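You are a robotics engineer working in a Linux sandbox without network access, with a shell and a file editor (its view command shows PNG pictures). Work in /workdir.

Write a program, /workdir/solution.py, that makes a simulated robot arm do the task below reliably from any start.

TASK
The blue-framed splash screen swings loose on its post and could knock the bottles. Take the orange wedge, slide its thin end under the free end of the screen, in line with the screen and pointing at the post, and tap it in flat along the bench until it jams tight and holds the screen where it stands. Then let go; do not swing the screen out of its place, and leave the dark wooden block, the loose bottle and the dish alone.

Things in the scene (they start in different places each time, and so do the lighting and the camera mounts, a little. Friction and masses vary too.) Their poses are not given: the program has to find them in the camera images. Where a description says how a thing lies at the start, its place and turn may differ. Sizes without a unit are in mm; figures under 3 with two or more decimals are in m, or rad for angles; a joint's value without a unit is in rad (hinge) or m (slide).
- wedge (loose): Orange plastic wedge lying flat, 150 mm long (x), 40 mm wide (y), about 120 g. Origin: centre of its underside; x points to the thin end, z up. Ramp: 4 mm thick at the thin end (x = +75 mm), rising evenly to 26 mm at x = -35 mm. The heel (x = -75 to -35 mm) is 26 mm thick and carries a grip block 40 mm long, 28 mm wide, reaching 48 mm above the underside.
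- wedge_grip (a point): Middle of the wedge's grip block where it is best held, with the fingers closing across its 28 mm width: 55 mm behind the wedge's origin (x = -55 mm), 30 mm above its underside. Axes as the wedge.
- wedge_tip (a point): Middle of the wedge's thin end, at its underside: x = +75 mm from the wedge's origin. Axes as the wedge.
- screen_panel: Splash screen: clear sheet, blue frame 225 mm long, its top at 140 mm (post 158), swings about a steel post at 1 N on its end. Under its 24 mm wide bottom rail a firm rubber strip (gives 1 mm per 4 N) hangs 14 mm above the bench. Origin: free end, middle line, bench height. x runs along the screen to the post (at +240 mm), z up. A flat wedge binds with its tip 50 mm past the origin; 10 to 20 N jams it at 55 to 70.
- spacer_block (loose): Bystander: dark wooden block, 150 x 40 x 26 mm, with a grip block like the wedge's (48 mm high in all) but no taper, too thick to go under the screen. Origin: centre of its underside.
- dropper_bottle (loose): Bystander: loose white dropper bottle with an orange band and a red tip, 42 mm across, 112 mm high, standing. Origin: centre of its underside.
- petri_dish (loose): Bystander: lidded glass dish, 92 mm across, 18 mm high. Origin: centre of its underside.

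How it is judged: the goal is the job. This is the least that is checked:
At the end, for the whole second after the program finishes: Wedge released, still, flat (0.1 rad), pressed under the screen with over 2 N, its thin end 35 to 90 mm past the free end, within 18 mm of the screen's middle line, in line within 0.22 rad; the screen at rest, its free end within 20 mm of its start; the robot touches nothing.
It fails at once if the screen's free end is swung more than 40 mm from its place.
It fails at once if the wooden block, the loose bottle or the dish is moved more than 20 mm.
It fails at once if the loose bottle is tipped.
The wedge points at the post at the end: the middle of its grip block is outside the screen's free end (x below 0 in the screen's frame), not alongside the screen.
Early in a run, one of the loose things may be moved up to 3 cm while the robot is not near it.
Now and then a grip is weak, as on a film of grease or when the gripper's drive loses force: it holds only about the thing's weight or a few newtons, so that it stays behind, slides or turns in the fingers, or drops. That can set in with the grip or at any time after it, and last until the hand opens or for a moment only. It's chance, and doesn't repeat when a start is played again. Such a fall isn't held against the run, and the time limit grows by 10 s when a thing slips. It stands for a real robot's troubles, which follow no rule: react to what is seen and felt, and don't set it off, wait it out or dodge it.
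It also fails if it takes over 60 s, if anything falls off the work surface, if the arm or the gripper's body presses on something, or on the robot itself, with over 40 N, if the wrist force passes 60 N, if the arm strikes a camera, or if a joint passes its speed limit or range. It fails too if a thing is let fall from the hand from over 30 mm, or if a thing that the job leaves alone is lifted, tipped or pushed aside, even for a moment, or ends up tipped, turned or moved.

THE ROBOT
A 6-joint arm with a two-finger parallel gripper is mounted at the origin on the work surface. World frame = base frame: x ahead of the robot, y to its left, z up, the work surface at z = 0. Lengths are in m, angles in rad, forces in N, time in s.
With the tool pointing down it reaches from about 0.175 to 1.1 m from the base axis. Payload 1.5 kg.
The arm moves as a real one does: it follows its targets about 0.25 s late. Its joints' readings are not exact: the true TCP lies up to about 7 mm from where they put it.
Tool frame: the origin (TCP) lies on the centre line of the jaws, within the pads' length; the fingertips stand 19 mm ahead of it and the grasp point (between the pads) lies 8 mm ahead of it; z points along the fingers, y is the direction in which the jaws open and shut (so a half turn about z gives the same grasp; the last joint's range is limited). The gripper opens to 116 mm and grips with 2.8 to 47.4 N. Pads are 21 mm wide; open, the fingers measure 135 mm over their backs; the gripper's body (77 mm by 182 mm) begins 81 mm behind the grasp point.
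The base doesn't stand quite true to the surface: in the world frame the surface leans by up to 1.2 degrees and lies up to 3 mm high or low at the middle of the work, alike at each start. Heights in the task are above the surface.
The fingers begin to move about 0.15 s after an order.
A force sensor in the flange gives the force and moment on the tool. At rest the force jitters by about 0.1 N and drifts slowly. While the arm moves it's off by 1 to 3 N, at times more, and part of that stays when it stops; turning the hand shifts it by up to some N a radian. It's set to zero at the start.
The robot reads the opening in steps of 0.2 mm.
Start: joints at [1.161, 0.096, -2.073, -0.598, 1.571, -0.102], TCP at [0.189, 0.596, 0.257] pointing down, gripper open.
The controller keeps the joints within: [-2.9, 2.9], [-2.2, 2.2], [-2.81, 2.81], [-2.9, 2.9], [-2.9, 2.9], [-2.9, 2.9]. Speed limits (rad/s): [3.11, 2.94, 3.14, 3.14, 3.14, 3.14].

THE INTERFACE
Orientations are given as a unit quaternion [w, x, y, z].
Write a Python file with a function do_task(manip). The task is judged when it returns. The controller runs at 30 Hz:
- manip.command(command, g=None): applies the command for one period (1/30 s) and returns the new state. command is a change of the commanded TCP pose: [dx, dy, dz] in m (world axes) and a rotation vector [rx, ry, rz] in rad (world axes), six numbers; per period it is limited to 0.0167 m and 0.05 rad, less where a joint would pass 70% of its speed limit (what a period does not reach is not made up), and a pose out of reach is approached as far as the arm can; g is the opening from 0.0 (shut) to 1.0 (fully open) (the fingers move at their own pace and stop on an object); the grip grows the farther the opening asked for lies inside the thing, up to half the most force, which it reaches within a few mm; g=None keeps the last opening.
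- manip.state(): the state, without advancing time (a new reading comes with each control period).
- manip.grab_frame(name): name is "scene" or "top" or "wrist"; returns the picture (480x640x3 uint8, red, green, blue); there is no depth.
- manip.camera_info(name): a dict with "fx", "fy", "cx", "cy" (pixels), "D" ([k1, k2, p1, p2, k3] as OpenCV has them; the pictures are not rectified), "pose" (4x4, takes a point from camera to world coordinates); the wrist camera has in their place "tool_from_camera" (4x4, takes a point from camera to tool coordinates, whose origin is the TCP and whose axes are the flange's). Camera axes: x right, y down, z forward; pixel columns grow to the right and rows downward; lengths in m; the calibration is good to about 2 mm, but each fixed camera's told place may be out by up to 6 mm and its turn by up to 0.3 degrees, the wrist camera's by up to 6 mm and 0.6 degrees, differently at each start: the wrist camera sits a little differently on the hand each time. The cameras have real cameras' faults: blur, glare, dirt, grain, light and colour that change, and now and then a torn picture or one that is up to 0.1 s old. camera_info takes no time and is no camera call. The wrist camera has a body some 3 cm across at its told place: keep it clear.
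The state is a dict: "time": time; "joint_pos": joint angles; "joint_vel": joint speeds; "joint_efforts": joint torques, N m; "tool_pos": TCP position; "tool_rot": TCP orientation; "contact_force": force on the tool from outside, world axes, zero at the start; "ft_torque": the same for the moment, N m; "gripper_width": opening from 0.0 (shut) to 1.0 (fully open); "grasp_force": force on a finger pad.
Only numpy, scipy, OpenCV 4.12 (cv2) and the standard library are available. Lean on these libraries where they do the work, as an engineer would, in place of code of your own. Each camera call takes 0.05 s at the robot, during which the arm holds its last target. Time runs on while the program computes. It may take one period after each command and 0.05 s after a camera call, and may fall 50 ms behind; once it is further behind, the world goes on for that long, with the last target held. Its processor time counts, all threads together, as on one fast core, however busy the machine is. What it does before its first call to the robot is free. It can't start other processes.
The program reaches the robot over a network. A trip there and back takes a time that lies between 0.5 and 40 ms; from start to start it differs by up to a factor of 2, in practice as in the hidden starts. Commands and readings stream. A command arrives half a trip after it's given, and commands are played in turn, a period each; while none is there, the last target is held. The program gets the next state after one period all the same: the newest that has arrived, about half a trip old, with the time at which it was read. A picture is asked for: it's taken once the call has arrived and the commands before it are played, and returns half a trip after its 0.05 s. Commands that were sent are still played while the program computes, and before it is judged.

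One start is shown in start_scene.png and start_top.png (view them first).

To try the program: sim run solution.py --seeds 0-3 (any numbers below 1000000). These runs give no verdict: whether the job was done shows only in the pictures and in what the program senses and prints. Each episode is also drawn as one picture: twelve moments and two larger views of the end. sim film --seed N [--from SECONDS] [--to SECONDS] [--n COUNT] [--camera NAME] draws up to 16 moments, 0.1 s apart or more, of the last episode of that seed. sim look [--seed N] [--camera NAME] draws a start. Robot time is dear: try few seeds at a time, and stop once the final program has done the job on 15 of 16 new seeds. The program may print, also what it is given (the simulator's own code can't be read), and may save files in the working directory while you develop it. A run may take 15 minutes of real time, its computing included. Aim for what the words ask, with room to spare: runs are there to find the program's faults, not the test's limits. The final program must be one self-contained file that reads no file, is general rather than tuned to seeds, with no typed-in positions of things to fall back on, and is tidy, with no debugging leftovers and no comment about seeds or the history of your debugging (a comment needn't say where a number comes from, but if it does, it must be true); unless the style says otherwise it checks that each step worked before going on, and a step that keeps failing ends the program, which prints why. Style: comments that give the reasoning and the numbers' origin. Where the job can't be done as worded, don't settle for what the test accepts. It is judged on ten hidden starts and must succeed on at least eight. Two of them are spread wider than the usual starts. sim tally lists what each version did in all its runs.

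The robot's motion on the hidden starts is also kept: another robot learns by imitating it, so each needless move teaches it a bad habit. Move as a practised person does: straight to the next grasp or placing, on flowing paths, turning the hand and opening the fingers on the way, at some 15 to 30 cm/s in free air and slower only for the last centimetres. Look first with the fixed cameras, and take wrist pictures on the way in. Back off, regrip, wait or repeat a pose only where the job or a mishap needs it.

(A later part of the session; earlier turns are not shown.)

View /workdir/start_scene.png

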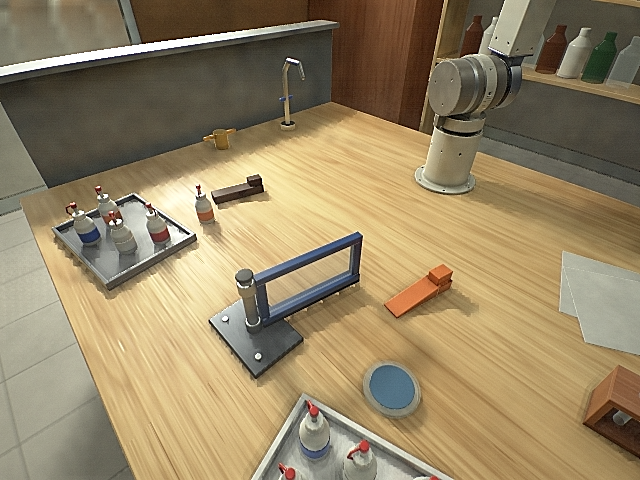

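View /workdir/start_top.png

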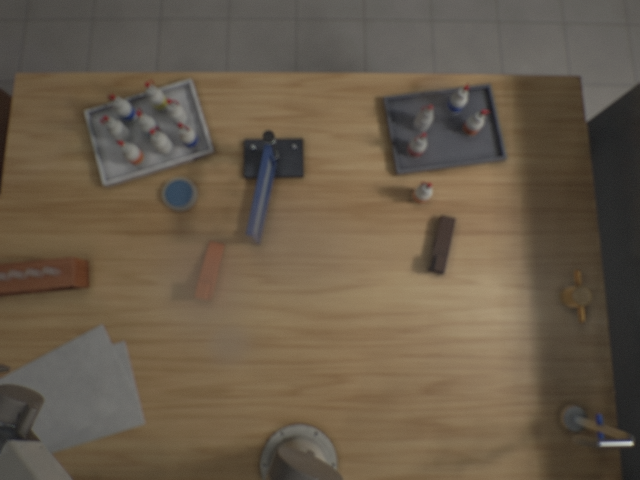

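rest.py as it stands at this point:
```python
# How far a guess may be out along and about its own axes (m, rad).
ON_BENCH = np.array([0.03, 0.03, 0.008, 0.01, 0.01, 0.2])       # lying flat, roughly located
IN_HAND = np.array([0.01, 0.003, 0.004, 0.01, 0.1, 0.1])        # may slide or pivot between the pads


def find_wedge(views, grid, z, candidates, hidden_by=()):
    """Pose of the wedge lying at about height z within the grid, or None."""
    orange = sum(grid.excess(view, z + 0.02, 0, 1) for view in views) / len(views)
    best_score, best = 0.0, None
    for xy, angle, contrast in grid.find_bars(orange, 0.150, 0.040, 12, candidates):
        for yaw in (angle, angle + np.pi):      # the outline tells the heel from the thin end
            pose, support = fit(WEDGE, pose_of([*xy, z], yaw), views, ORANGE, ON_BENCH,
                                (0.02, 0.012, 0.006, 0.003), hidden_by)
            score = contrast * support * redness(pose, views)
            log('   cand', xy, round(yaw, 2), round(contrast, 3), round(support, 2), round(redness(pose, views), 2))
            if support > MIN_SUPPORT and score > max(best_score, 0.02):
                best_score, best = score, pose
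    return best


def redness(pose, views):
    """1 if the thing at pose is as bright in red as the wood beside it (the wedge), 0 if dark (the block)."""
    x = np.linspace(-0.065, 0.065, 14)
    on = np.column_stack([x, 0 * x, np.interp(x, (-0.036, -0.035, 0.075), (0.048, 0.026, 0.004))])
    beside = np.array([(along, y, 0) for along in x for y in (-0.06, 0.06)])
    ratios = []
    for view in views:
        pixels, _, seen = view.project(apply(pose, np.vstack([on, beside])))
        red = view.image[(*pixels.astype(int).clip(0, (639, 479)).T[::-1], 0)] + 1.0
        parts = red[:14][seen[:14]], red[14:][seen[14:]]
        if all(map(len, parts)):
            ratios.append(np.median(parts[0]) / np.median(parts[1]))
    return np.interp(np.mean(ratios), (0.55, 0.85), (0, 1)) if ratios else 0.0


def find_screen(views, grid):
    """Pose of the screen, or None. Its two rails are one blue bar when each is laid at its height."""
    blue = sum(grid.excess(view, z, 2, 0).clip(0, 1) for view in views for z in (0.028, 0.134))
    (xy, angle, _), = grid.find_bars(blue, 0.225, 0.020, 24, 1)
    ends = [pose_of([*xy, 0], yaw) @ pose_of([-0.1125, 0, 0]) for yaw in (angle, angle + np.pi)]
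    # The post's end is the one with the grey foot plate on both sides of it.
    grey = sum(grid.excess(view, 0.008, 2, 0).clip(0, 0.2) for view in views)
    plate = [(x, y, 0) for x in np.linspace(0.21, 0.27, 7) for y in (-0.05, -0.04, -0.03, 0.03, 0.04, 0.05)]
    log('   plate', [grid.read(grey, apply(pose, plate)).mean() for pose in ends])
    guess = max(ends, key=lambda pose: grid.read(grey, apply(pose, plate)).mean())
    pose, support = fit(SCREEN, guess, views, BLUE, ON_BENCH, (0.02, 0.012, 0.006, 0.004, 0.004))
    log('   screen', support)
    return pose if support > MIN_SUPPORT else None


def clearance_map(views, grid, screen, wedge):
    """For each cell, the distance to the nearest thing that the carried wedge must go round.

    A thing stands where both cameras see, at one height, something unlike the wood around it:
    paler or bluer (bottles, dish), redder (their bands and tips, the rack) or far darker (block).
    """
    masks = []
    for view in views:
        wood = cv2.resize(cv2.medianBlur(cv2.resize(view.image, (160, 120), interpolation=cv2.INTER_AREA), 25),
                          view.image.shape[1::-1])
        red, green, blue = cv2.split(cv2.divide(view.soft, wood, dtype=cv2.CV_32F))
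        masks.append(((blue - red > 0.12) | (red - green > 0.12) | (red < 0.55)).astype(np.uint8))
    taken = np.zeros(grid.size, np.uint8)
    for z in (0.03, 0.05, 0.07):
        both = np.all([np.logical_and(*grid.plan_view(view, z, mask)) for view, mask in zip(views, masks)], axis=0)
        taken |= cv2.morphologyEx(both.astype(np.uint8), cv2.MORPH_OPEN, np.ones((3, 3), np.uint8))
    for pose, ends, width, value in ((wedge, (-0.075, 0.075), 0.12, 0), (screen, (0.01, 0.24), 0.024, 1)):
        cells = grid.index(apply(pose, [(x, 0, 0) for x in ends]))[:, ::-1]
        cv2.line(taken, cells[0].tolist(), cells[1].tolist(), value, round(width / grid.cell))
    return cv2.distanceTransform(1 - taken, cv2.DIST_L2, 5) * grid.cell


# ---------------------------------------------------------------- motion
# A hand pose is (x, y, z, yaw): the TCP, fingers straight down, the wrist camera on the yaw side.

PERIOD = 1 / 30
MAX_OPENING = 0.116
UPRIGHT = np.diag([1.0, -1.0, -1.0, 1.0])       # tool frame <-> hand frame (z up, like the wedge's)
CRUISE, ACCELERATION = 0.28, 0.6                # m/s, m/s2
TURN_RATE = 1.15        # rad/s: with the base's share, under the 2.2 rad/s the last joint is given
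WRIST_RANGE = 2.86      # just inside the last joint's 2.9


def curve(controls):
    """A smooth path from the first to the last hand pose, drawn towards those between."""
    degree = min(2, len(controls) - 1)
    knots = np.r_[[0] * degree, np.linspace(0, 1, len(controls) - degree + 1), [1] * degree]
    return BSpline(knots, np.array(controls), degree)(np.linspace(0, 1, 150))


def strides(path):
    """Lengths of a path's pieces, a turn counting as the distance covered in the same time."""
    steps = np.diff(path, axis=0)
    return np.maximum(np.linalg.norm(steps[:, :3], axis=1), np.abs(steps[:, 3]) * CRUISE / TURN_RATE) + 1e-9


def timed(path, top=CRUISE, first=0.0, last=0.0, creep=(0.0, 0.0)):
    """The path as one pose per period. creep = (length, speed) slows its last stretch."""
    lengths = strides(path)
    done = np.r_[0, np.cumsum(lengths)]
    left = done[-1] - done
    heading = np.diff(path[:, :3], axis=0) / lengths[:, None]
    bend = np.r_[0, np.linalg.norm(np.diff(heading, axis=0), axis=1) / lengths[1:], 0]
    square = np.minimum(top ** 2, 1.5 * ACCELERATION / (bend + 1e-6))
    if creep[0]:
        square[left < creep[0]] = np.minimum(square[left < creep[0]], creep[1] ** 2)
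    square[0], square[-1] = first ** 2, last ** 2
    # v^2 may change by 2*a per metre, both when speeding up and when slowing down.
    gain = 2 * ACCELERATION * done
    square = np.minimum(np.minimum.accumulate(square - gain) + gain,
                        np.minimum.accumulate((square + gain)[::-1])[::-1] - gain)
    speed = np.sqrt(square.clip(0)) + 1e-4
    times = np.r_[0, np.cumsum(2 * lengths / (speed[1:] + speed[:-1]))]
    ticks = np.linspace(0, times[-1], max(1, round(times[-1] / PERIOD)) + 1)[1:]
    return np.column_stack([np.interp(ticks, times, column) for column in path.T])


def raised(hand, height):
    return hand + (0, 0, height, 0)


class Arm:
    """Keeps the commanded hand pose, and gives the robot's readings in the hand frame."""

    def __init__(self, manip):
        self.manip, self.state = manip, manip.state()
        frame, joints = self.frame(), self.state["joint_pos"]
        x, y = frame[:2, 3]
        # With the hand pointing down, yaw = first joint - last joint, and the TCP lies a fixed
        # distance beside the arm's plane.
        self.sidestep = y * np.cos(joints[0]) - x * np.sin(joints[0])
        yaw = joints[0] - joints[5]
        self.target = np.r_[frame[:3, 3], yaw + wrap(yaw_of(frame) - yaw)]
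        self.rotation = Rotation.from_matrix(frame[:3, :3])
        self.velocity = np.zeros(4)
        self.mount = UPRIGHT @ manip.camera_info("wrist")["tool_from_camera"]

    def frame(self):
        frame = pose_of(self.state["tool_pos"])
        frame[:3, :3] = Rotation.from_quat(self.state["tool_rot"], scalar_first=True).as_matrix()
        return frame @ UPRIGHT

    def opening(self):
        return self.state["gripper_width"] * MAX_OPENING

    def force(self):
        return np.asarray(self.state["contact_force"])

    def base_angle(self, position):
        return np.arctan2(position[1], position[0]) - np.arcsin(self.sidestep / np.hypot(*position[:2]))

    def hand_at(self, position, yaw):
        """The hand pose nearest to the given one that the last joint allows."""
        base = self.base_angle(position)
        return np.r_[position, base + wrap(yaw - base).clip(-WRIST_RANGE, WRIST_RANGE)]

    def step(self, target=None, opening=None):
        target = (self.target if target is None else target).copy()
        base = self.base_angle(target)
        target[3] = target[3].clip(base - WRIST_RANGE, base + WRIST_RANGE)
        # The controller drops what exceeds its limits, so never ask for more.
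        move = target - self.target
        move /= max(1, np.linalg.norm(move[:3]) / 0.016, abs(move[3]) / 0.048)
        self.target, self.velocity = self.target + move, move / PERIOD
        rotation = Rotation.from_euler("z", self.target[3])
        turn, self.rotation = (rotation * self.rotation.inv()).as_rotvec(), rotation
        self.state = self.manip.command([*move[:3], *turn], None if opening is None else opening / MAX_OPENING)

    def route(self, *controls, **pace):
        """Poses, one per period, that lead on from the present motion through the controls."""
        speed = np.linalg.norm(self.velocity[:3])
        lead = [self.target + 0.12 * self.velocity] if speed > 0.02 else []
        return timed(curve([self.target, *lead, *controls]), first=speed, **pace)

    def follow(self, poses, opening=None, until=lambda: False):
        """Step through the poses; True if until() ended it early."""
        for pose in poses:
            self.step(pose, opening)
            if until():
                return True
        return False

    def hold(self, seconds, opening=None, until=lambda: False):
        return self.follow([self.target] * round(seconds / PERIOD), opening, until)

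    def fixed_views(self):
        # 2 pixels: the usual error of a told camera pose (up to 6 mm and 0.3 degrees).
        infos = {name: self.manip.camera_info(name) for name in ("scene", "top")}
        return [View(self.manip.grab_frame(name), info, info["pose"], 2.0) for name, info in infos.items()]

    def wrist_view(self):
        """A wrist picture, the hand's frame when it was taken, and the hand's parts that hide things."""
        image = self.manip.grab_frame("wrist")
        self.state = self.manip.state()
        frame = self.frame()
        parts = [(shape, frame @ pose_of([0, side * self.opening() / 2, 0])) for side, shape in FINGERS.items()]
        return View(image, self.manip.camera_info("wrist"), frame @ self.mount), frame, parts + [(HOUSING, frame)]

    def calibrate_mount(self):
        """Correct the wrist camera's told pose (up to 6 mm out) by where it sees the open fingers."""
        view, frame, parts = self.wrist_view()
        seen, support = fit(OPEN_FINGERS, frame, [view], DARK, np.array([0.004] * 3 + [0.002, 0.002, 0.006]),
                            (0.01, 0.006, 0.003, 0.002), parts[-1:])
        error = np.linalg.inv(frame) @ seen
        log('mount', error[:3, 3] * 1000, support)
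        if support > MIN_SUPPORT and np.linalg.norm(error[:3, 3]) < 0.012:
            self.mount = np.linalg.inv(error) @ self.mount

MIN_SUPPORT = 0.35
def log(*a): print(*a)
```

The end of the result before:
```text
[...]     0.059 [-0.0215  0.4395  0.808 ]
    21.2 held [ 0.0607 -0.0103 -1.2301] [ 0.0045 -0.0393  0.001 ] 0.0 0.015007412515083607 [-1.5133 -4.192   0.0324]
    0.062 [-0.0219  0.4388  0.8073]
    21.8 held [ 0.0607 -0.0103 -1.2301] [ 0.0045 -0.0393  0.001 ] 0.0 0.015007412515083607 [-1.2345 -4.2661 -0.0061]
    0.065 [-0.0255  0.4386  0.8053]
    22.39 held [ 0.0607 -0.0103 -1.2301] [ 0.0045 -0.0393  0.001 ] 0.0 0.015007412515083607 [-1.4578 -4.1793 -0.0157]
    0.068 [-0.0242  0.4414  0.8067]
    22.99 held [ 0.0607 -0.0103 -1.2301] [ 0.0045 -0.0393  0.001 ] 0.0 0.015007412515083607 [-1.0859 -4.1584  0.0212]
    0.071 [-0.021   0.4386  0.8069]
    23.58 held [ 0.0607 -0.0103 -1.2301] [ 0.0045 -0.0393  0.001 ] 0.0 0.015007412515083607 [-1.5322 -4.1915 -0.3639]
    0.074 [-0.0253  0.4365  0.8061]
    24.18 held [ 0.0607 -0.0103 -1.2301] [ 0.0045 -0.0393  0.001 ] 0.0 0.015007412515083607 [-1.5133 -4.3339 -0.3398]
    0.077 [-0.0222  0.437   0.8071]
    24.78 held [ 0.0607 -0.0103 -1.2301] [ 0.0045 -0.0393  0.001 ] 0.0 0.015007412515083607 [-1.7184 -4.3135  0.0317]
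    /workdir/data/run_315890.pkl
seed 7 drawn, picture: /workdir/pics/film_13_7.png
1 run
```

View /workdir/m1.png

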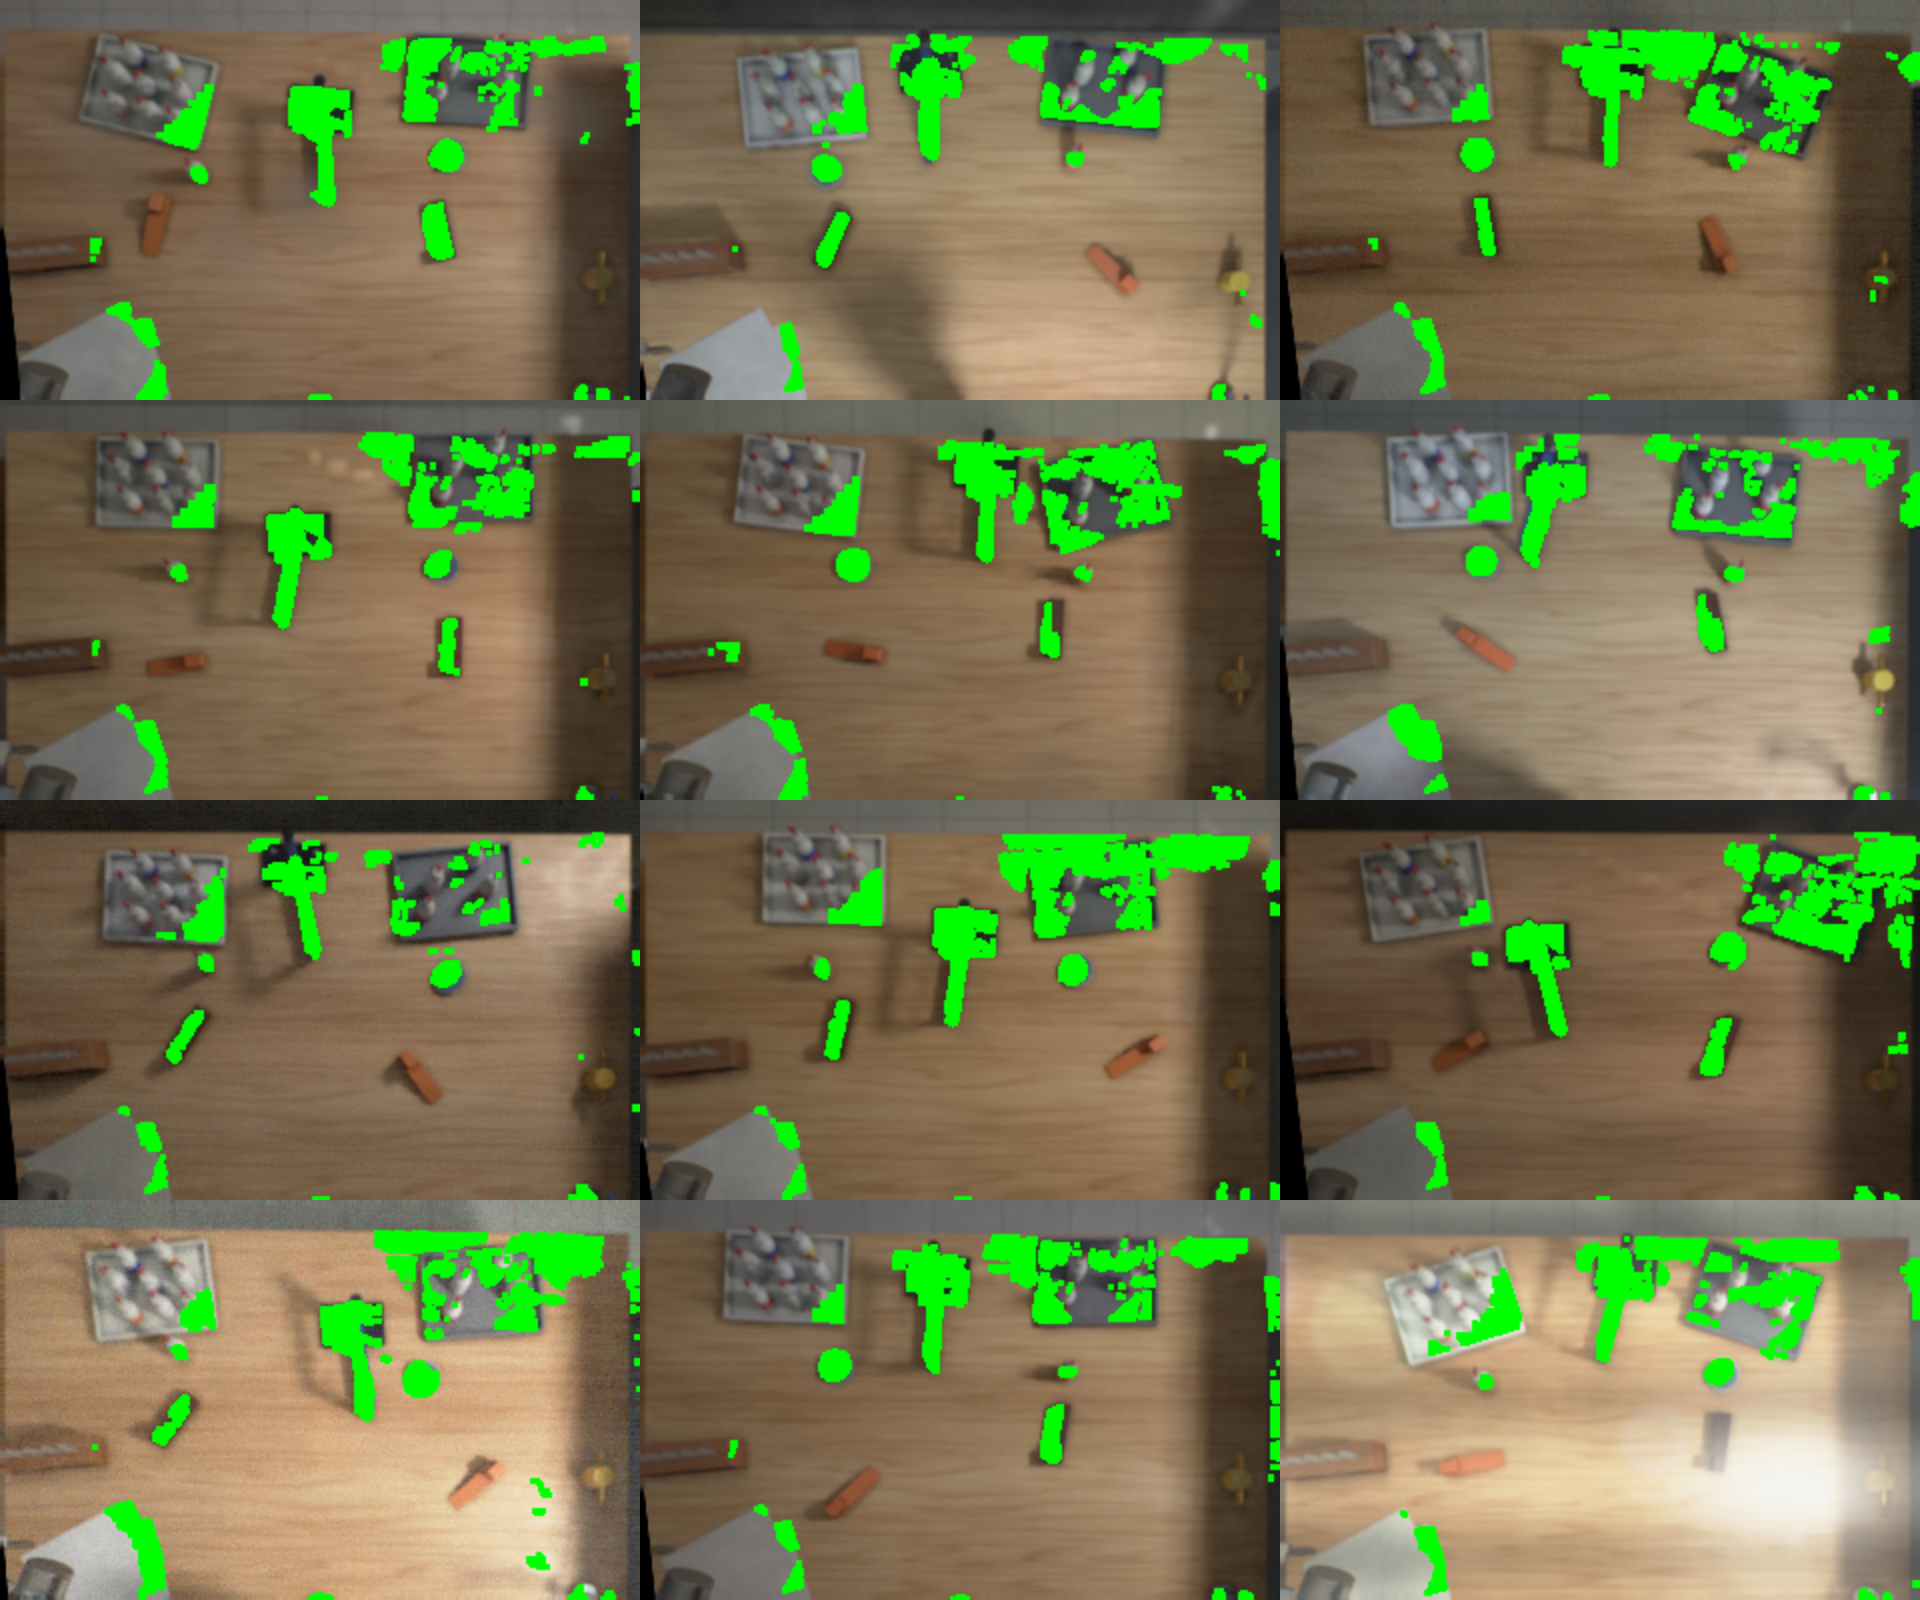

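```bash
cd /workdir; cat > an.py <<'E'
import pickle,sys,cv2,numpy as np
np.set_printoptions(precision=4,suppress=True,linewidth=200)
d=pickle.load(open(sys.argv[1],'rb')); t0,t1=map(float,sys.argv[2:4]); k=int(sys.argv[4]) if len(sys.argv)>4 else 1
p=d['frames'][0][2]['tool_pos'].copy()
for i,(c,g,s) in enumerate(d['steps']):
    p=p+c[:3]
    if t0<=s['time']<=t1 and i%k==0: print('%.3f'%s['time'],p,np.round((s['tool_pos']-p)*1000,1),np.round(s['contact_force'],1),np.round(s['ft_torque'],2),'%.1f %.1f'%(s['gripper_width']*116,s['grasp_force']),'q6 %.3f'%s['joint_pos'][5])
print([(n,round(a['time'],3),round(b['time'],3)) for n,im,a,b in d['frames']])
W=[im for n,im,a,b in d['frames'] if n=='wrist'][1:13]
W+=[W[0]*0]*(-len(W)%3)
cv2.imwrite('m1.png',np.vstack([np.hstack(W[k:k+3]) for k in range(0,len(W),3)])[...,::-1])
E
python3 an.py data/run_315890.pkl 4.8 10.2 2
```

View /workdir/pics/film_13_7.png

View /workdir/m1.png

```text
4.850 [ 0.4818 -0.4906  0.1529] [-8.6 23.3 24.8] [-1.9  1.2 -0.3] [ 0.    0.03 -0.02] 69.9 0.0 q6 -2.833
4.917 [ 0.4818 -0.4906  0.1442] [-6.6 15.8 28.1] [-2.3  0.5  0.4] [ 0.02  0.05 -0.01] 69.9 0.0 q6 -2.842
4.983 [ 0.4818 -0.4906  0.1362] [-4.9 10.6 29.9] [-1.5  1.8  1.3] [ 0.04  0.06 -0.02] 69.9 0.0 q6 -2.849
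5.117 [ 0.4816 -0.4907  0.1283] [-2.1  5.  22.8] [-1.8  1.9  0.5] [ 0.03  0.04 -0.01] 69.9 0.0 q6 -2.855
5.183 [ 0.4804 -0.4916  0.1205] [-0.3  4.8 23.3] [-1.4  0.9 -0.4] [0.04 0.05 0.  ] 69.9 0.0 q6 -2.857
5.250 [ 0.4778 -0.4934  0.1132] [ 2.7  5.5 24.5] [-1.3  1.1  0.6] [ 0.05  0.05 -0.01] 69.9 0.0 q6 -2.858
5.317 [ 0.4742 -0.496   0.107 ] [ 6.6  6.7 25.1] [-2.1  1.3  0.1] [ 0.05  0.05 -0.  ] 69.9 0.0 q6 -2.859
5.383 [ 0.4715 -0.4979  0.1003] [ 9.   6.6 26.3] [-1.3  1.6 -0.2] [ 0.06  0.04 -0.  ] 69.9 0.0 q6 -2.859
5.450 [ 0.4699 -0.499   0.0926] [ 9.5  5.1 28.3] [-1.4  2.2  0.4] [ 0.06  0.03 -0.01] 69.9 0.0 q6 -2.859
5.517 [ 0.4689 -0.4997  0.0848] [ 9.1  2.9 30.4] [-1.7  2.2  1. ] [ 0.06  0.04 -0.01] 69.9 0.0 q6 -2.859
5.583 [ 0.4682 -0.5002  0.0769] [ 8.3  0.9 32.1] [-1.6  1.6 -0.1] [ 0.04  0.05 -0.01] 69.9 0.0 q6 -2.859
5.650 [ 0.4678 -0.5005  0.0703] [ 6.6  0.  31. ] [-1.7  1.   0.2] [ 0.04  0.04 -0.01] 69.9 0.0 q6 -2.860
5.717 [ 0.4676 -0.5006  0.0661] [ 4.6  0.1 26.6] [-1.7  0.9 -0.4] [ 0.03  0.06 -0.01] 69.9 0.0 q6 -2.860
5.783 [ 0.4675 -0.5007  0.0628] [ 2.9  0.6 21.6] [-2.4  1.3  0.5] [ 0.04  0.06 -0.01] 69.9 0.0 q6 -2.860
5.850 [ 0.4673 -0.5008  0.0595] [ 1.8  0.9 17.9] [-2.3  1.4  0.6] [ 0.05  0.05 -0.02] 69.9 0.0 q6 -2.860
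5.917 [ 0.4673 -0.5008  0.0562] [ 1.3  0.9 15.8] [-2.1  1.7 -0. ] [ 0.06  0.06 -0.01] 69.9 0.0 q6 -2.860
5.983 [ 0.4672 -0.5009  0.0529] [ 1.1  0.8 14.8] [-2.   0.9  0.4] [ 0.05  0.05 -0.  ] 69.9 0.0 q6 -2.860
6.050 [ 0.4671 -0.5009  0.0496] [ 1.   0.6 14.3] [-1.7  1.7 -0.1] [ 0.04  0.05 -0.01] 69.9 0.0 q6 -2.860
6.183 [ 0.467  -0.5008  0.0463] [ 0.9  0.3 10.9] [-1.8  2.  -0.2] [ 0.07  0.05 -0.02] 69.9 0.0 q6 -2.860
6.250 [ 0.4666 -0.5003  0.043 ] [ 1.  -0.1 11.4] [-2.   1.9  0.5] [ 0.06  0.06 -0.01] 69.9 0.0 q6 -2.860
6.317 [ 0.4661 -0.4995  0.0398] [ 1.4 -1.  12. ] [-1.8  1.5  0.8] [ 0.05  0.05 -0.  ] 69.9 0.0 q6 -2.860
6.383 [ 0.4659 -0.4991  0.0385] [ 1.6 -1.3 10.6] [-1.8  1.5  0.4] [ 0.04  0.04 -0.01] 69.9 0.0 q6 -2.860
6.450 [ 0.4659 -0.4991  0.0385] [ 1.2 -0.9  7.7] [-1.4  1.6  0.5] [ 0.03  0.06 -0.01] 69.9 0.0 q6 -2.860
6.517 [ 0.4659 -0.4991  0.0385] [ 0.8 -0.3  5. ] [-1.8  1.4  0.3] [ 0.05  0.05 -0.01] 69.9 0.0 q6 -2.860
6.583 [ 0.4659 -0.4991  0.0385] [0.4 0.2 3.2] [-1.6  1.6  0.2] [ 0.06  0.05 -0.02] 69.9 0.0 q6 -2.860
6.650 [ 0.4659 -0.4991  0.0385] [0.3 0.4 2.1] [-1.   1.7  0.8] [ 0.04  0.04 -0.02] 69.9 0.0 q6 -2.860
6.717 [ 0.4659 -0.4991  0.0385] [0.3 0.4 1.7] [-1.3  1.5  0.6] [ 0.05  0.04 -0.02] 69.9 0.0 q6 -2.860
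6.783 [ 0.4659 -0.4991  0.0385] [0.3 0.3 1.5] [-1.4  1.4  0.5] [ 0.04  0.04 -0.02] 69.9 0.0 q6 -2.860
6.850 [ 0.4659 -0.4991  0.0385] [0.3 0.3 1.4] [-1.4  1.5  0.3] [ 0.04  0.05 -0.  ] 69.9 0.0 q6 -2.860
6.983 [ 0.4659 -0.4991  0.0385] [0.3 0.3 1.2] [-1.4  1.5  0.8] [ 0.05  0.05 -0.01] 69.9 0.0 q6 -2.860
7.050 [ 0.4659 -0.4991  0.0385] [0.3 0.3 1.1] [-1.5  1.5  0.5] [ 0.06  0.05 -0.01] 69.9 0.0 q6 -2.860
7.117 [ 0.4659 -0.4991  0.0385] [0.3 0.4 1. ] [-1.4  1.4  0.5] [ 0.05  0.04 -0.01] 69.9 0.0 q6 -2.860
7.183 [ 0.4659 -0.4991  0.0385] [0.2 0.4 0.9] [-1.2  1.2  0.6] [ 0.05  0.05 -0.  ] 64.8 0.0 q6 -2.860
7.250 [ 0.4659 -0.4991  0.0385] [0.2 0.4 0.9] [-1.4  1.4  0.5] [ 0.05  0.05 -0.01] 56.8 0.0 q6 -2.860
7.317 [ 0.4659 -0.4991  0.0385] [0.2 0.4 0.9] [-1.3  1.5  0.5] [ 0.04  0.05 -0.01] 48.3 0.0 q6 -2.860
7.383 [ 0.4659 -0.4991  0.0385] [0.2 0.4 0.8] [-1.3  1.7  0.5] [ 0.04  0.05 -0.01] 39.7 0.0 q6 -2.860
7.450 [ 0.4659 -0.4991  0.0385] [0.2 0.4 0.8] [0.2 2.8 1.1] [ 0.25 -0.16  0.1 ] 31.0 13.2 q6 -2.860
7.517 [ 0.4659 -0.4991  0.0385] [0.2 0.4 0.8] [-1.2  1.8  0.6] [ 0.05 -0.02 -0.02] 30.4 21.3 q6 -2.860
7.583 [ 0.4659 -0.4991  0.0385] [0.2 0.4 0.8] [-1.4  1.6  0.5] [ 0.04 -0.02 -0.01] 30.4 21.3 q6 -2.860
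7.650 [ 0.4659 -0.4991  0.0385] [0.3 0.5 0.8] [ 2.5  3.7 -0.4] [ 0.45 -0.82 -0.29] 28.9 13.8 q6 -2.860
7.717 [ 0.4659 -0.4991  0.0385] [0.2 0.4 0.8] [-3.   1.2 -0.2] [-0.08  0.34  0.05] 27.9 10.2 q6 -2.861
7.783 [ 0.4659 -0.4991  0.0385] [0.2 0.4 0.8] [-1.5  1.6  0.2] [ 0.04  0.01 -0.01] 27.9 10.0 q6 -2.861
7.850 [ 0.4659 -0.4991  0.0385] [0.2 0.4 0.8] [-1.6  1.8  0.3] [ 0.05  0.01 -0.02] 27.9 10.0 q6 -2.861
7.917 [ 0.4659 -0.4991  0.0385] [0.2 0.4 0.8] [-1.7  1.7  0.3] [ 0.05  0.03 -0.01] 27.9 10.0 q6 -2.861
7.983 [ 0.4659 -0.4991  0.0385] [0.2 0.4 0.8] [-1.6  1.5  0.1] [ 0.06  0.01 -0.  ] 27.9 10.0 q6 -2.861
8.050 [ 0.4659 -0.4991  0.0385] [0.2 0.4 0.8] [-1.7  1.7  0.5] [ 0.06  0.03 -0.01] 27.9 10.0 q6 -2.861
8.117 [ 0.4659 -0.4991  0.0385] [0.2 0.4 0.8] [-1.8  1.7  0.2] [ 0.04  0.03 -0.01] 27.9 10.0 q6 -2.861
8.250 [ 0.4658 -0.4991  0.0396] [ 0.2  0.4 -0.2] [-1.7  1.7  0.2] [0.05 0.02 0.  ] 27.9 10.0 q6 -2.861
8.317 [ 0.4658 -0.499   0.0416] [ 0.2  0.3 -2.3] [-2.   1.8  0.3] [ 0.06  0.03 -0.01] 27.9 10.0 q6 -2.861
8.383 [ 0.4655 -0.4984  0.0469] [ 0.5 -0.4 -7.6] [-1.4  1.7  0.5] [0.05 0.02 0.  ] 27.9 10.0 q6 -2.861
8.450 [ 0.4645 -0.4962  0.0546] [  1.5  -2.5 -15.2] [-1.4  1.4  0.2] [-0.01 -0.02 -0.02] 27.9 10.0 q6 -2.861
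8.517 [ 0.4622 -0.4913  0.0638] [  3.4  -7.  -23.6] [-1.5  1.2 -0.9] [-0.01  0.02 -0.01] 27.9 10.0 q6 -2.859
8.583 [ 0.4582 -0.4825  0.0731] [  6.3 -14.1 -29.6] [-1.2  1.6 -1.1] [ 0.01  0.02 -0.  ] 27.9 10.0 q6 -2.853
8.650 [ 0.4523 -0.4699  0.0812] [ 10.6 -24.8 -31. ] [-0.9  1.5 -1.5] [0.   0.03 0.01] 27.9 10.0 q6 -2.841
8.717 [ 0.4451 -0.4543  0.0876] [ 15.4 -37.2 -28.4] [-0.1  1.  -1.1] [ 0.06 -0.06  0.01] 24.7 0.0 q6 -2.820
8.783 [ 0.4374 -0.4378  0.092 ] [ 19.4 -48.2 -23.6] [-1.7 -0.4  0.3] [-0.02  0.02 -0.01] 17.3 0.0 q6 -2.787
8.850 [ 0.4296 -0.421   0.0949] [ 22.4 -55.8 -18.4] [-0.5  1.  -0.1] [-0.02  0.01 -0.  ] 15.6 0.0 q6 -2.744
8.917 [ 0.4218 -0.4041  0.0969] [ 24.6 -60.4 -13.6] [-0.8 -0.2  0. ] [-0.01  0.02 -0.01] 15.2 0.0 q6 -2.692
8.983 [ 0.4139 -0.3872  0.098 ] [ 25.7 -62.8  -9.8] [-0.   1.5  0.3] [ 0.01  0.01 -0.01] 15.0 0.0 q6 -2.633
9.050 [ 0.4061 -0.3702  0.0985] [ 26.  -63.6  -7.1] [-0.5  1.1 -0.6] [ 0.02  0.02 -0.  ] 15.0 0.0 q6 -2.569
9.117 [ 0.3983 -0.3532  0.0985] [ 26.4 -64.4  -4.4] [ 0.1  0.3 -1.2] [0.01 0.02 0.01] 15.0 0.0 q6 -2.502
9.183 [ 0.3908 -0.336   0.0985] [ 26.5 -65.2  -2.2] [ 0.6  0.7 -0.6] [0.01 0.   0.  ] 15.0 0.0 q6 -2.432
9.250 [ 0.3838 -0.3187  0.0985] [ 26.  -65.8  -0.9] [-0.4  0.6 -1.2] [ 0.01  0.01 -0.01] 15.0 0.0 q6 -2.360
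9.317 [ 0.3772 -0.3012  0.0985] [ 25.1 -66.4  -0.2] [ 0.1 -0.3  0. ] [0.   0.01 0.  ] 15.0 0.0 q6 -2.286
9.383 [ 0.3711 -0.2835  0.0985] [ 23.9 -67.    0.2] [-0.3  0.6  0.5] [ 0.02 -0.    0.  ] 15.0 0.0 q6 -2.210
9.450 [ 0.3655 -0.2656  0.0985] [ 22.5 -67.5   0.5] [-1.4 -0.5 -0.3] [0. 0. 0.] 15.0 0.0 q6 -2.132
9.517 [ 0.3604 -0.2476  0.0985] [ 21.  -68.    0.6] [-0.2 -0.8  0.1] [-0.02  0.02 -0.  ] 15.0 0.0 q6 -2.051
9.583 [ 0.3558 -0.2294  0.0985] [ 19.4 -68.4   0.7] [ 0.6  0.4 -0.4] [-0.01 -0.   -0.  ] 15.0 0.0 q6 -1.968
9.650 [ 0.3518 -0.2112  0.0985] [ 17.7 -68.9   0.8] [-0.1 -0.5  0.1] [-0.01  0.    0.  ] 15.0 0.0 q6 -1.882
9.717 [ 0.3482 -0.1928  0.0985] [ 15.9 -69.3   0.8] [ 0.6 -1.1 -0.3] [-0.03  0.01  0.01] 15.0 0.0 q6 -1.793
9.783 [ 0.3453 -0.1743  0.0985] [ 14.1 -69.6   0.8] [ 0.3 -0.5 -1.2] [-0.04 -0.01 -0.01] 15.0 0.0 q6 -1.701
9.850 [ 0.3429 -0.1557  0.0985] [ 12.2 -70.    0.8] [ 1.1 -0.8 -0.2] [-0.04  0.   -0.01] 15.0 0.0 q6 -1.606
9.917 [ 0.3411 -0.1371  0.0985] [ 10.3 -70.2   0.8] [ 1.  -2.3 -0. ] [-0.04 -0.01  0.01] 15.0 0.0 q6 -1.508
9.983 [ 0.3399 -0.1184  0.0985] [  8.4 -70.5   0.8] [ 1.2 -1.8 -0.6] [-0.04 -0.01 -0.  ] 15.0 0.0 q6 -1.406
10.050 [ 0.3393 -0.0997  0.0985] [  6.5 -70.8   0.9] [ 0.2 -2.  -0.8] [-0.05  0.   -0.  ] 15.0 0.0 q6 -1.301
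10.117 [ 0.3392 -0.081   0.0985] [  4.8 -71.2   1.1] [ 1.1 -2.5 -0.9] [-0.05 -0.01 -0.02] 15.0 0.0 q6 -1.192
10.183 [ 0.3394 -0.0623  0.0984] [  3.6 -71.6   1.5] [-0.8 -2.5 -0.3] [-0.08  0.   -0.01] 15.0 0.0 q6 -1.080
[('wrist', 0.0, 0.058), ('scene', 0.058, 0.125), ('top', 0.125, 0.183), ('wrist', 5.017, 5.083), ('wrist', 6.05, 6.117), ('wrist', 6.883, 6.95), ('wrist', 8.15, 8.217), ('wrist', 11.65, 11.717), ('wrist', 15.217, 15.283), ('wrist', 16.283, 16.342), ('wrist', 17.175, 17.242), ('wrist', 17.975, 18.033), ('wrist', 18.7, 18.767), ('wrist', 19.333, 19.4), ('wrist', 19.933, 20.0), ('wrist', 20.533, 20.6), ('wrist', 21.133, 21.2), ('wrist', 21.733, 21.8), ('wrist', 22.333, 22.392), ('wrist', 22.925, 22.992), ('wrist', 23.525, 23.583), ('wrist', 24.117, 24.183), ('wrist', 24.717, 24.783), ('wrist', 26.783, 26.85), ('scene', 26.85, 26.908), ('top', 26.908, 26.967), ('scene', 26.967, 27.033), ('top', 27.033, 27.092)]
```

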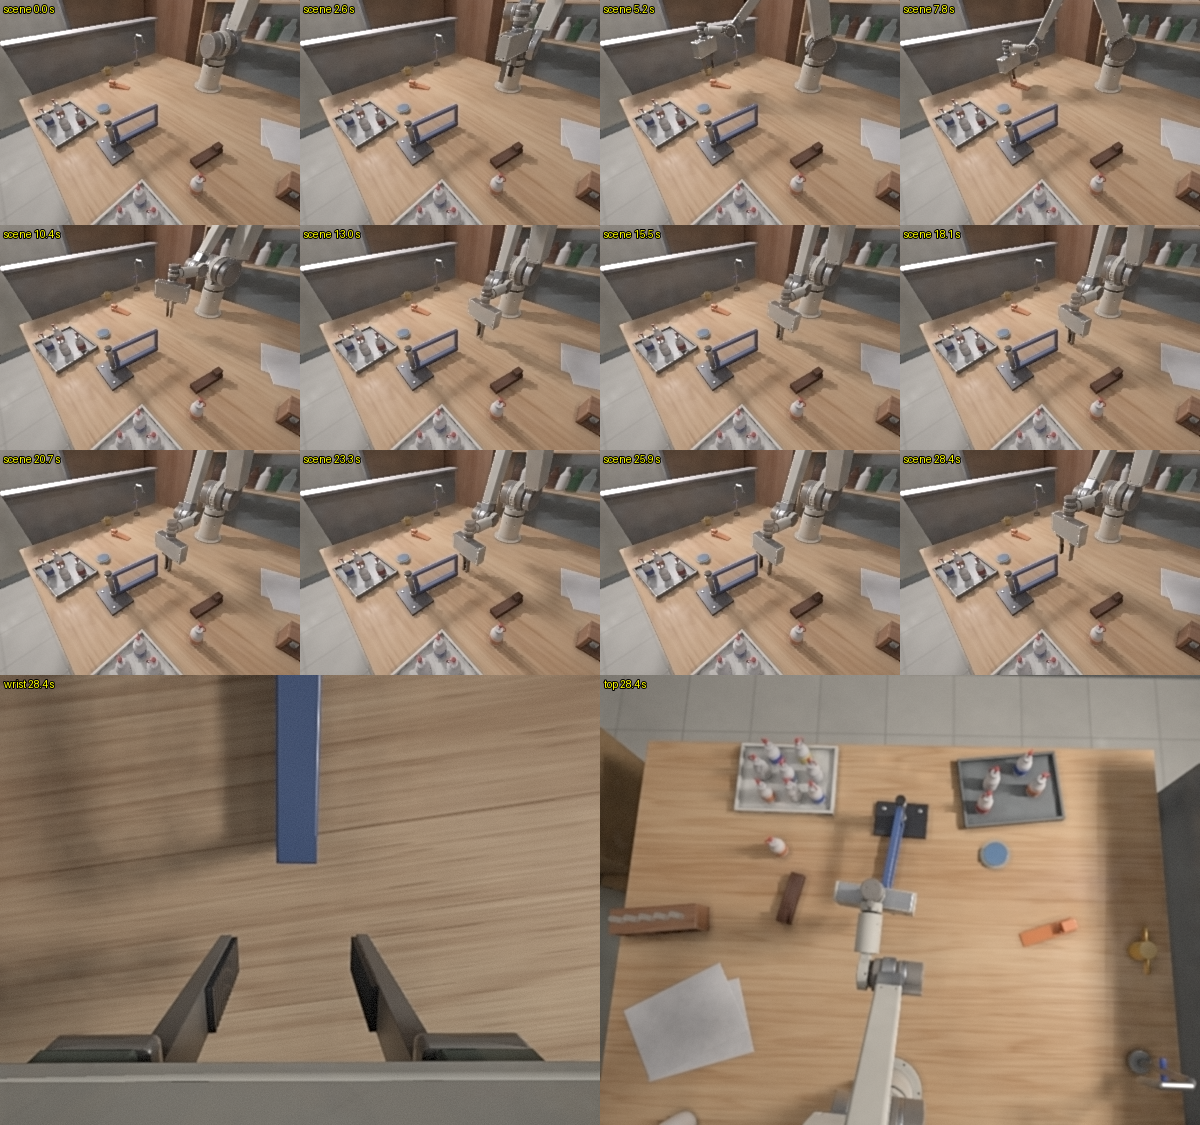

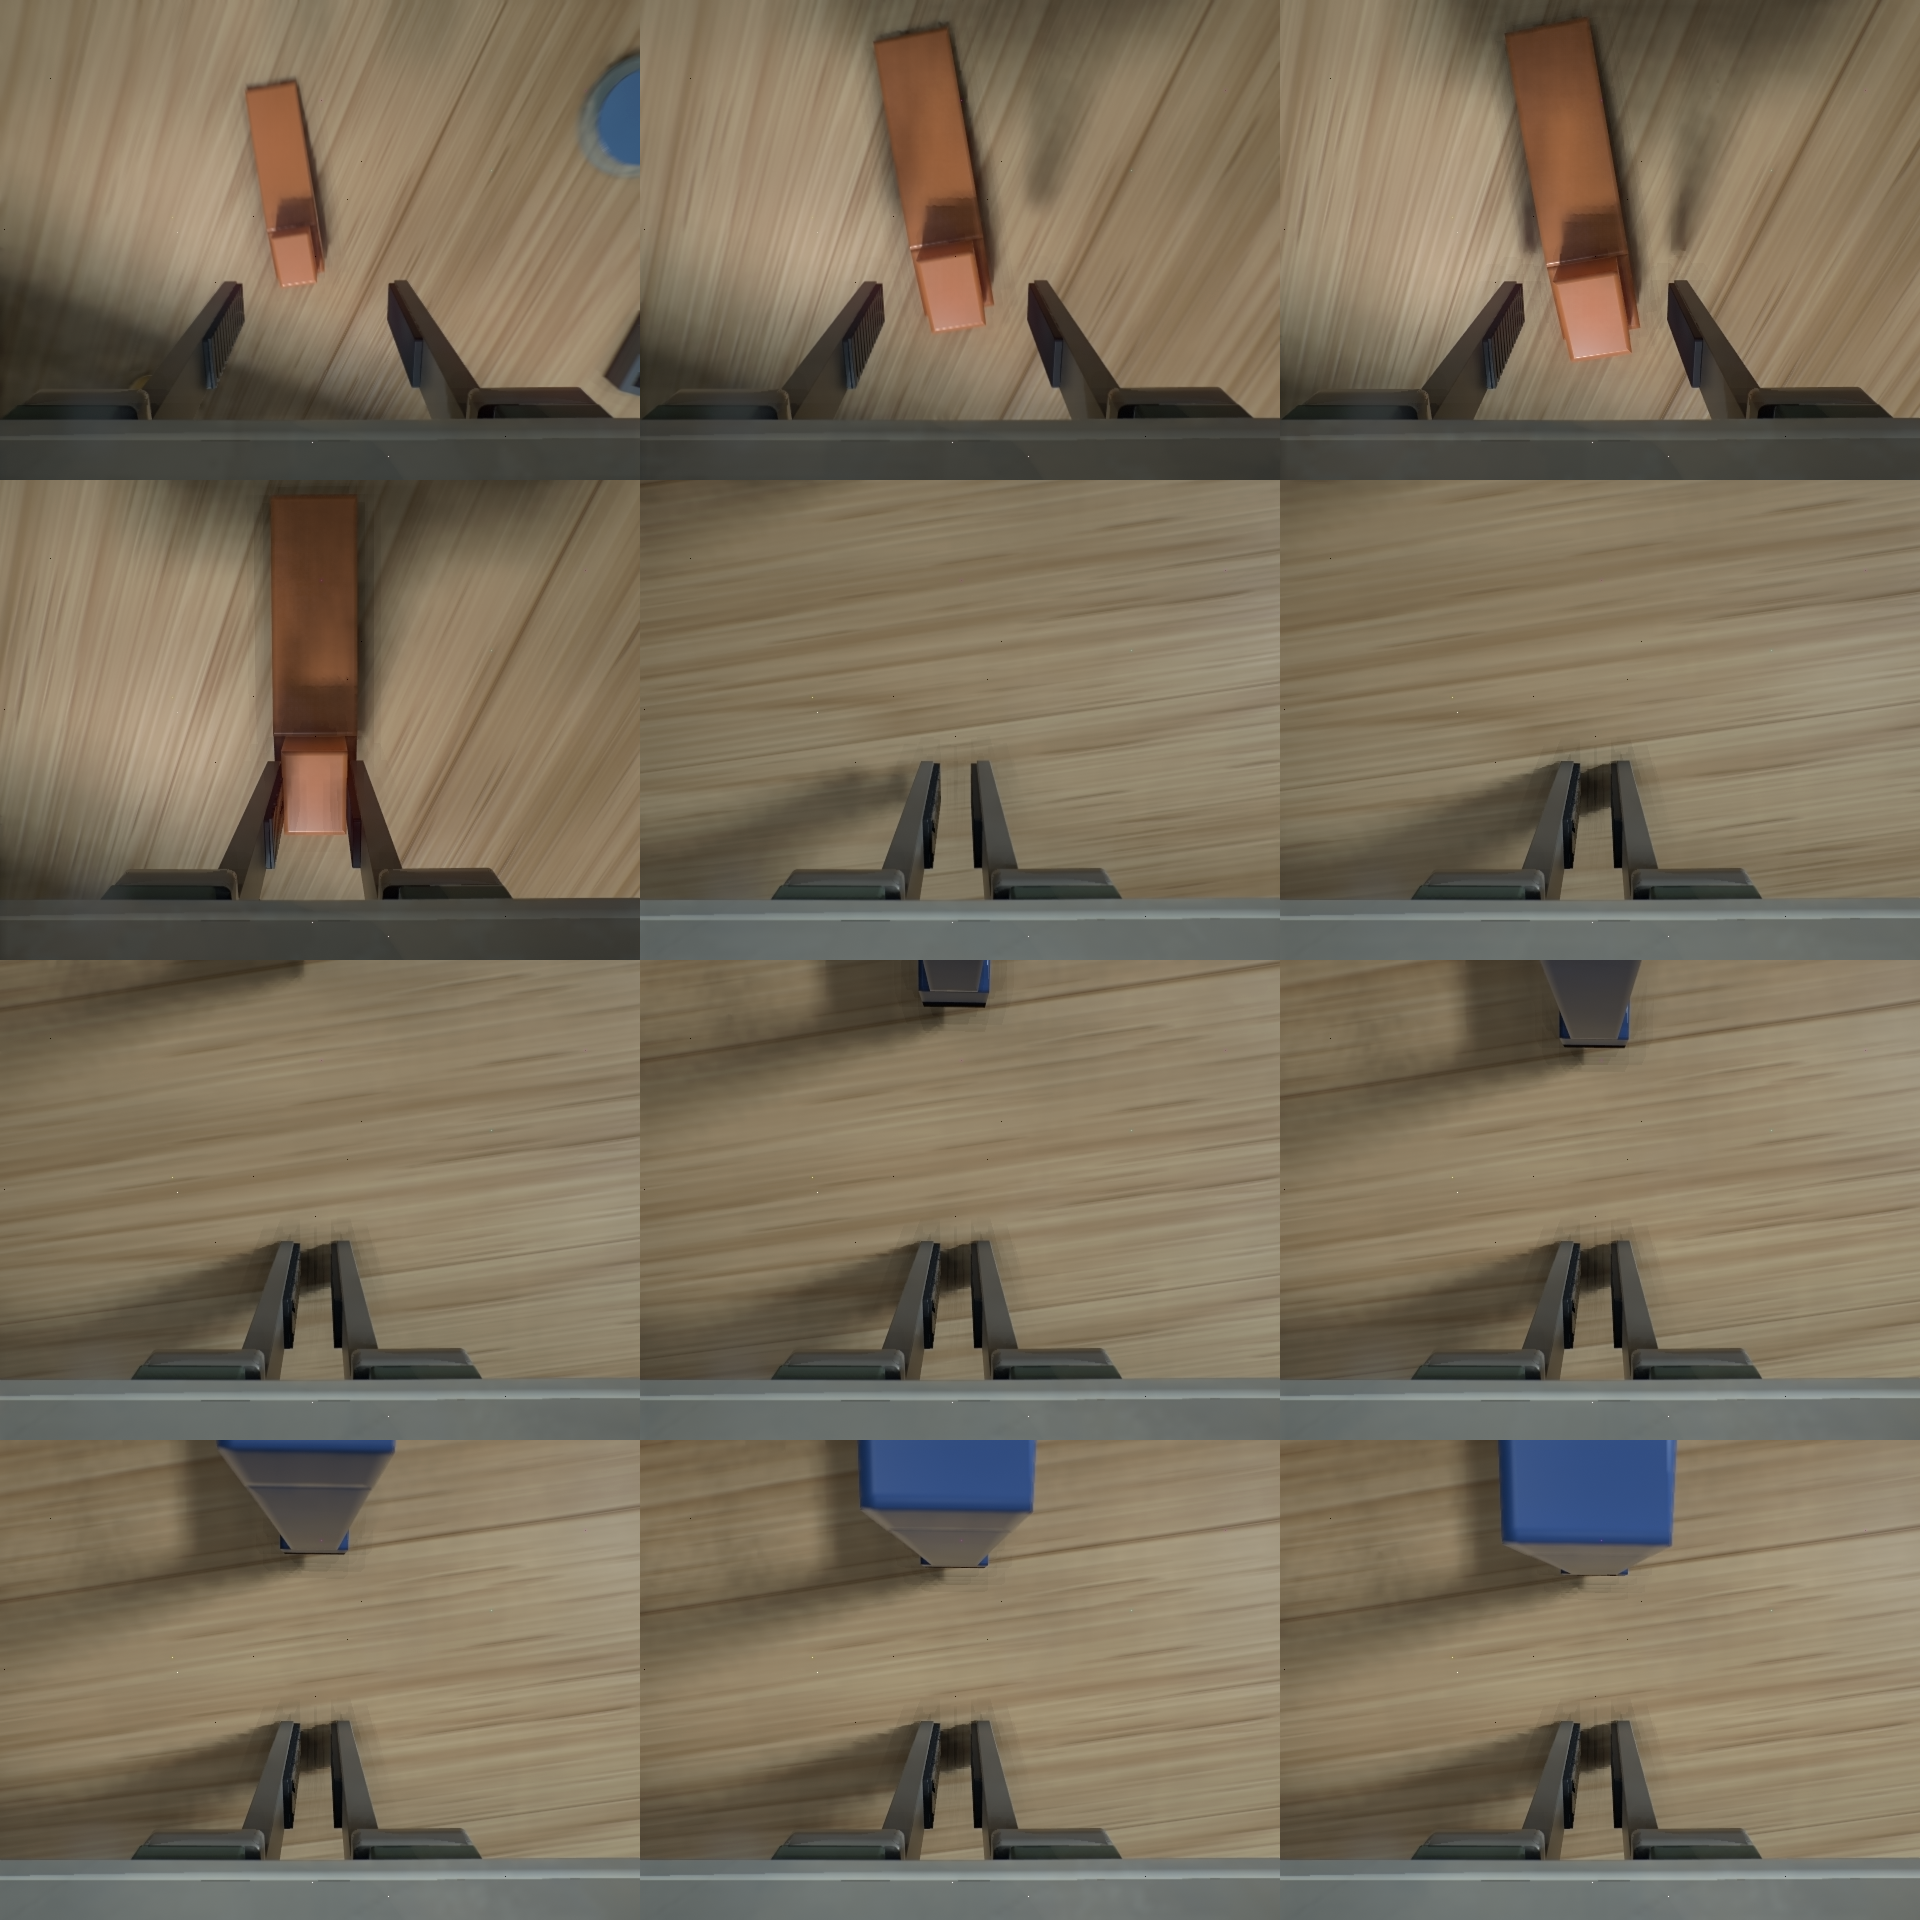

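```bash
cd /workdir; python3 - <<'E'
s=open('rest.py').read()
s=s.replace('''        image = self.manip.grab_frame("wrist")
        self.state = self.manip.state()
        frame = self.frame()
''','''        before, then = self.frame(), self.state["time"]
        image = self.manip.grab_frame("wrist")
        self.state = self.manip.state()
        # The picture is from the start of the call's 0.05 s, the new reading from its end.
        back = min(1.0, 0.05 / max(self.state["time"] - then, 1e-3))
        frame = self.frame()
        frame[:3, 3] += back * (before[:3, 3] - frame[:3, 3])
        frame[:3, :3] = pose_of(0, back * wrap(yaw_of(before) - yaw_of(frame)))[:3, :3] @ frame[:3, :3]
''')
open('rest.py','w').write(s)
E
cat base.py rest.py exp.py rec.py > dev.py; cat base.py rest.py > vis.py; sim run dev.py --seeds 4 | grep -v cand
```

```text
seed 4: ran (23.82 s, 0.2 s of it while the program computed)
  peaks (forces smoothed over 0.04 s; joint_speed as a share of its limit): {'wrist_N': 24.96, 'joint_speed': 0.23}
  printed:
    mount [ 1.7742  0.4686 -1.7237] 0.7870985560083485
       plate [np.float32(0.35575768), np.float32(0.053915195)]
       screen 0.7825295632661001
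    0.06 fixed [0.4579 0.2115 0.0533 1.4132] 1.4131772717062054
    2.69 w1 [0.4597 0.2083 0.0486 1.4037] 1.4037225025415268
    3.65 w2 [0.4602 0.208  0.0493 1.4049] 1.4048657854231899 0.857285420584297
    4.48 w3 [0.4603 0.2079 0.0489 1.4026] 1.4026124896826604 0.8579817324736824 track [-0.0007  0.0003  0.0008]
    5.68 closed 0.02792518531287709 23.593818247318268 [ 0.7403 -0.144  -0.947 ]
    5.75 held [-1.2116  0.3257 -2.0613] [ 0.0016 -0.0215 -0.0068] 0.84 0.02792518531287709 [ 0.7402 -0.2562 -1.1649]
    8.44 held [-2.2098  0.6182 -3.9719] [ 0.0013 -0.0423 -0.0122] 0.71 0.02792518531287709 [ 0.3914  6.3801 -0.8706]
    9.71 touch [ 0.5373 -0.0629  0.0423 -0.031 ] [ 0.5377 -0.0627  0.0469] [-0.2207  5.9161  4.8671]
    10.21 touch [ 0.5373 -0.0629  0.0423 -0.031 ] [ 0.5412 -0.0635  0.0466] [-6.4828  6.8243 22.6392]
    11.21 touch [ 0.5373 -0.0629  0.0479 -0.031 ] [ 0.5395 -0.0631  0.0486] [ 0.418   5.7981 -1.2786]
    11.28 held [-4.3271  1.093  -6.7577] [ 0.0009 -0.0665 -0.0051] 0.68 0.02792518531287709 [ 0.2502  5.876  -0.9242]
    0 [-0.8107  0.4922  0.7361]
    12.34 held [-5.6141  1.2845 -8.5324] [ 0.001  -0.0914 -0.0073] 0.68 0.02792518531287709 [ 0.4552  6.07   -1.1085]
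    0.02 [-0.6464  0.4837  0.7233]
    13.23 held [-3.2302  0.8776 -5.4306] [ 0.0009 -0.0471 -0.003 ] 0.61 0.02792518531287709 [ 0.1556  6.0215 -1.0557]
    0.035 [-0.5815  0.4824  0.7149]
    14.03 held [-0.0845  0.6248 -0.7095] [ 0.0009 -0.012  -0.0031] 0.69 0.02792518531287709 [ 0.2597  5.7163 -1.068 ]
    0.045 [-0.6871  0.4365  0.5113]
    14.77 held [1.021  0.5125 0.9957] [ 0.001  -0.0068 -0.0038] 0.72 0.02792518531287709 [-0.2801  5.6483 -2.0358]
    0.05 [-0.7115  0.4493  0.3474]
    15.4 held [0.8414 0.4689 0.8951] [ 0.001  -0.0143 -0.0038] 0.72 0.02792518531287709 [-1.8473  5.42   -3.4684]
    0.053 [-0.4965  0.4078  0.4577]
    15.99 held [0.3732 0.4214 0.4678] [ 0.001  -0.0295 -0.0037] 0.69 0.02792518531287709 [-3.4951  5.8936 -4.038 ]
    0.056 [-0.6265  0.4087  0.3731]
    16.59 held [0.4838 0.2034 0.8546] [ 0.001  -0.033  -0.0006] 0.73 0.02792518531287709 [-5.6763  5.4733 -3.4228]
    0.059 [-1.1577  0.4603  0.0549]
    17.19 held [0.0481 0.269  0.4024] [ 0.0011 -0.0493 -0.0016] 0.7 0.02792518531287709 [-8.3668  5.5934 -2.1088]
    0.062 [-1.6055  0.502  -0.2114]
    17.78 held [-1.3035  0.3194 -1.5749] [ 0.0011 -0.0822 -0.0015] 0.7 0.02792518531287709 [-10.1021   5.7993  -1.5484]
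    0.065 [-2.1209  0.5455 -0.5232]
    18.38 held [-4.2194  0.5708 -5.6863] [ 0.0006 -0.1202  0.0034] 0.64 0.02792518531287709 [-12.5175   5.4086  -0.3213]
    0.068 [-2.5342  0.4605 -0.7673]
    18.98 held [ -8.0478   0.8793 -11.255 ] [-0.0001 -0.1584  0.0143] 0.69 0.02792518531287709 [-14.6513   4.7515   0.107 ]
    0.071 [-3.0989  0.4941 -1.1391]
    19.57 held [ -9.0994   0.6822 -12.8698] [-0.001  -0.1618  0.0273] 0.77 0.02792518531287709 [-16.167    5.2771   0.9525]
    0.074 [-3.5021  0.4943 -1.259 ]
    20.17 held [ -9.3726   0.6954 -13.2583] [-0.0013 -0.1603  0.0317] 0.82 0.02792518531287709 [-20.6839   4.9531   5.9945]
    /workdir/data/run_319256.pkl
seed 4 drawn, picture: /workdir/pics/film_14_4.png
1 run
```

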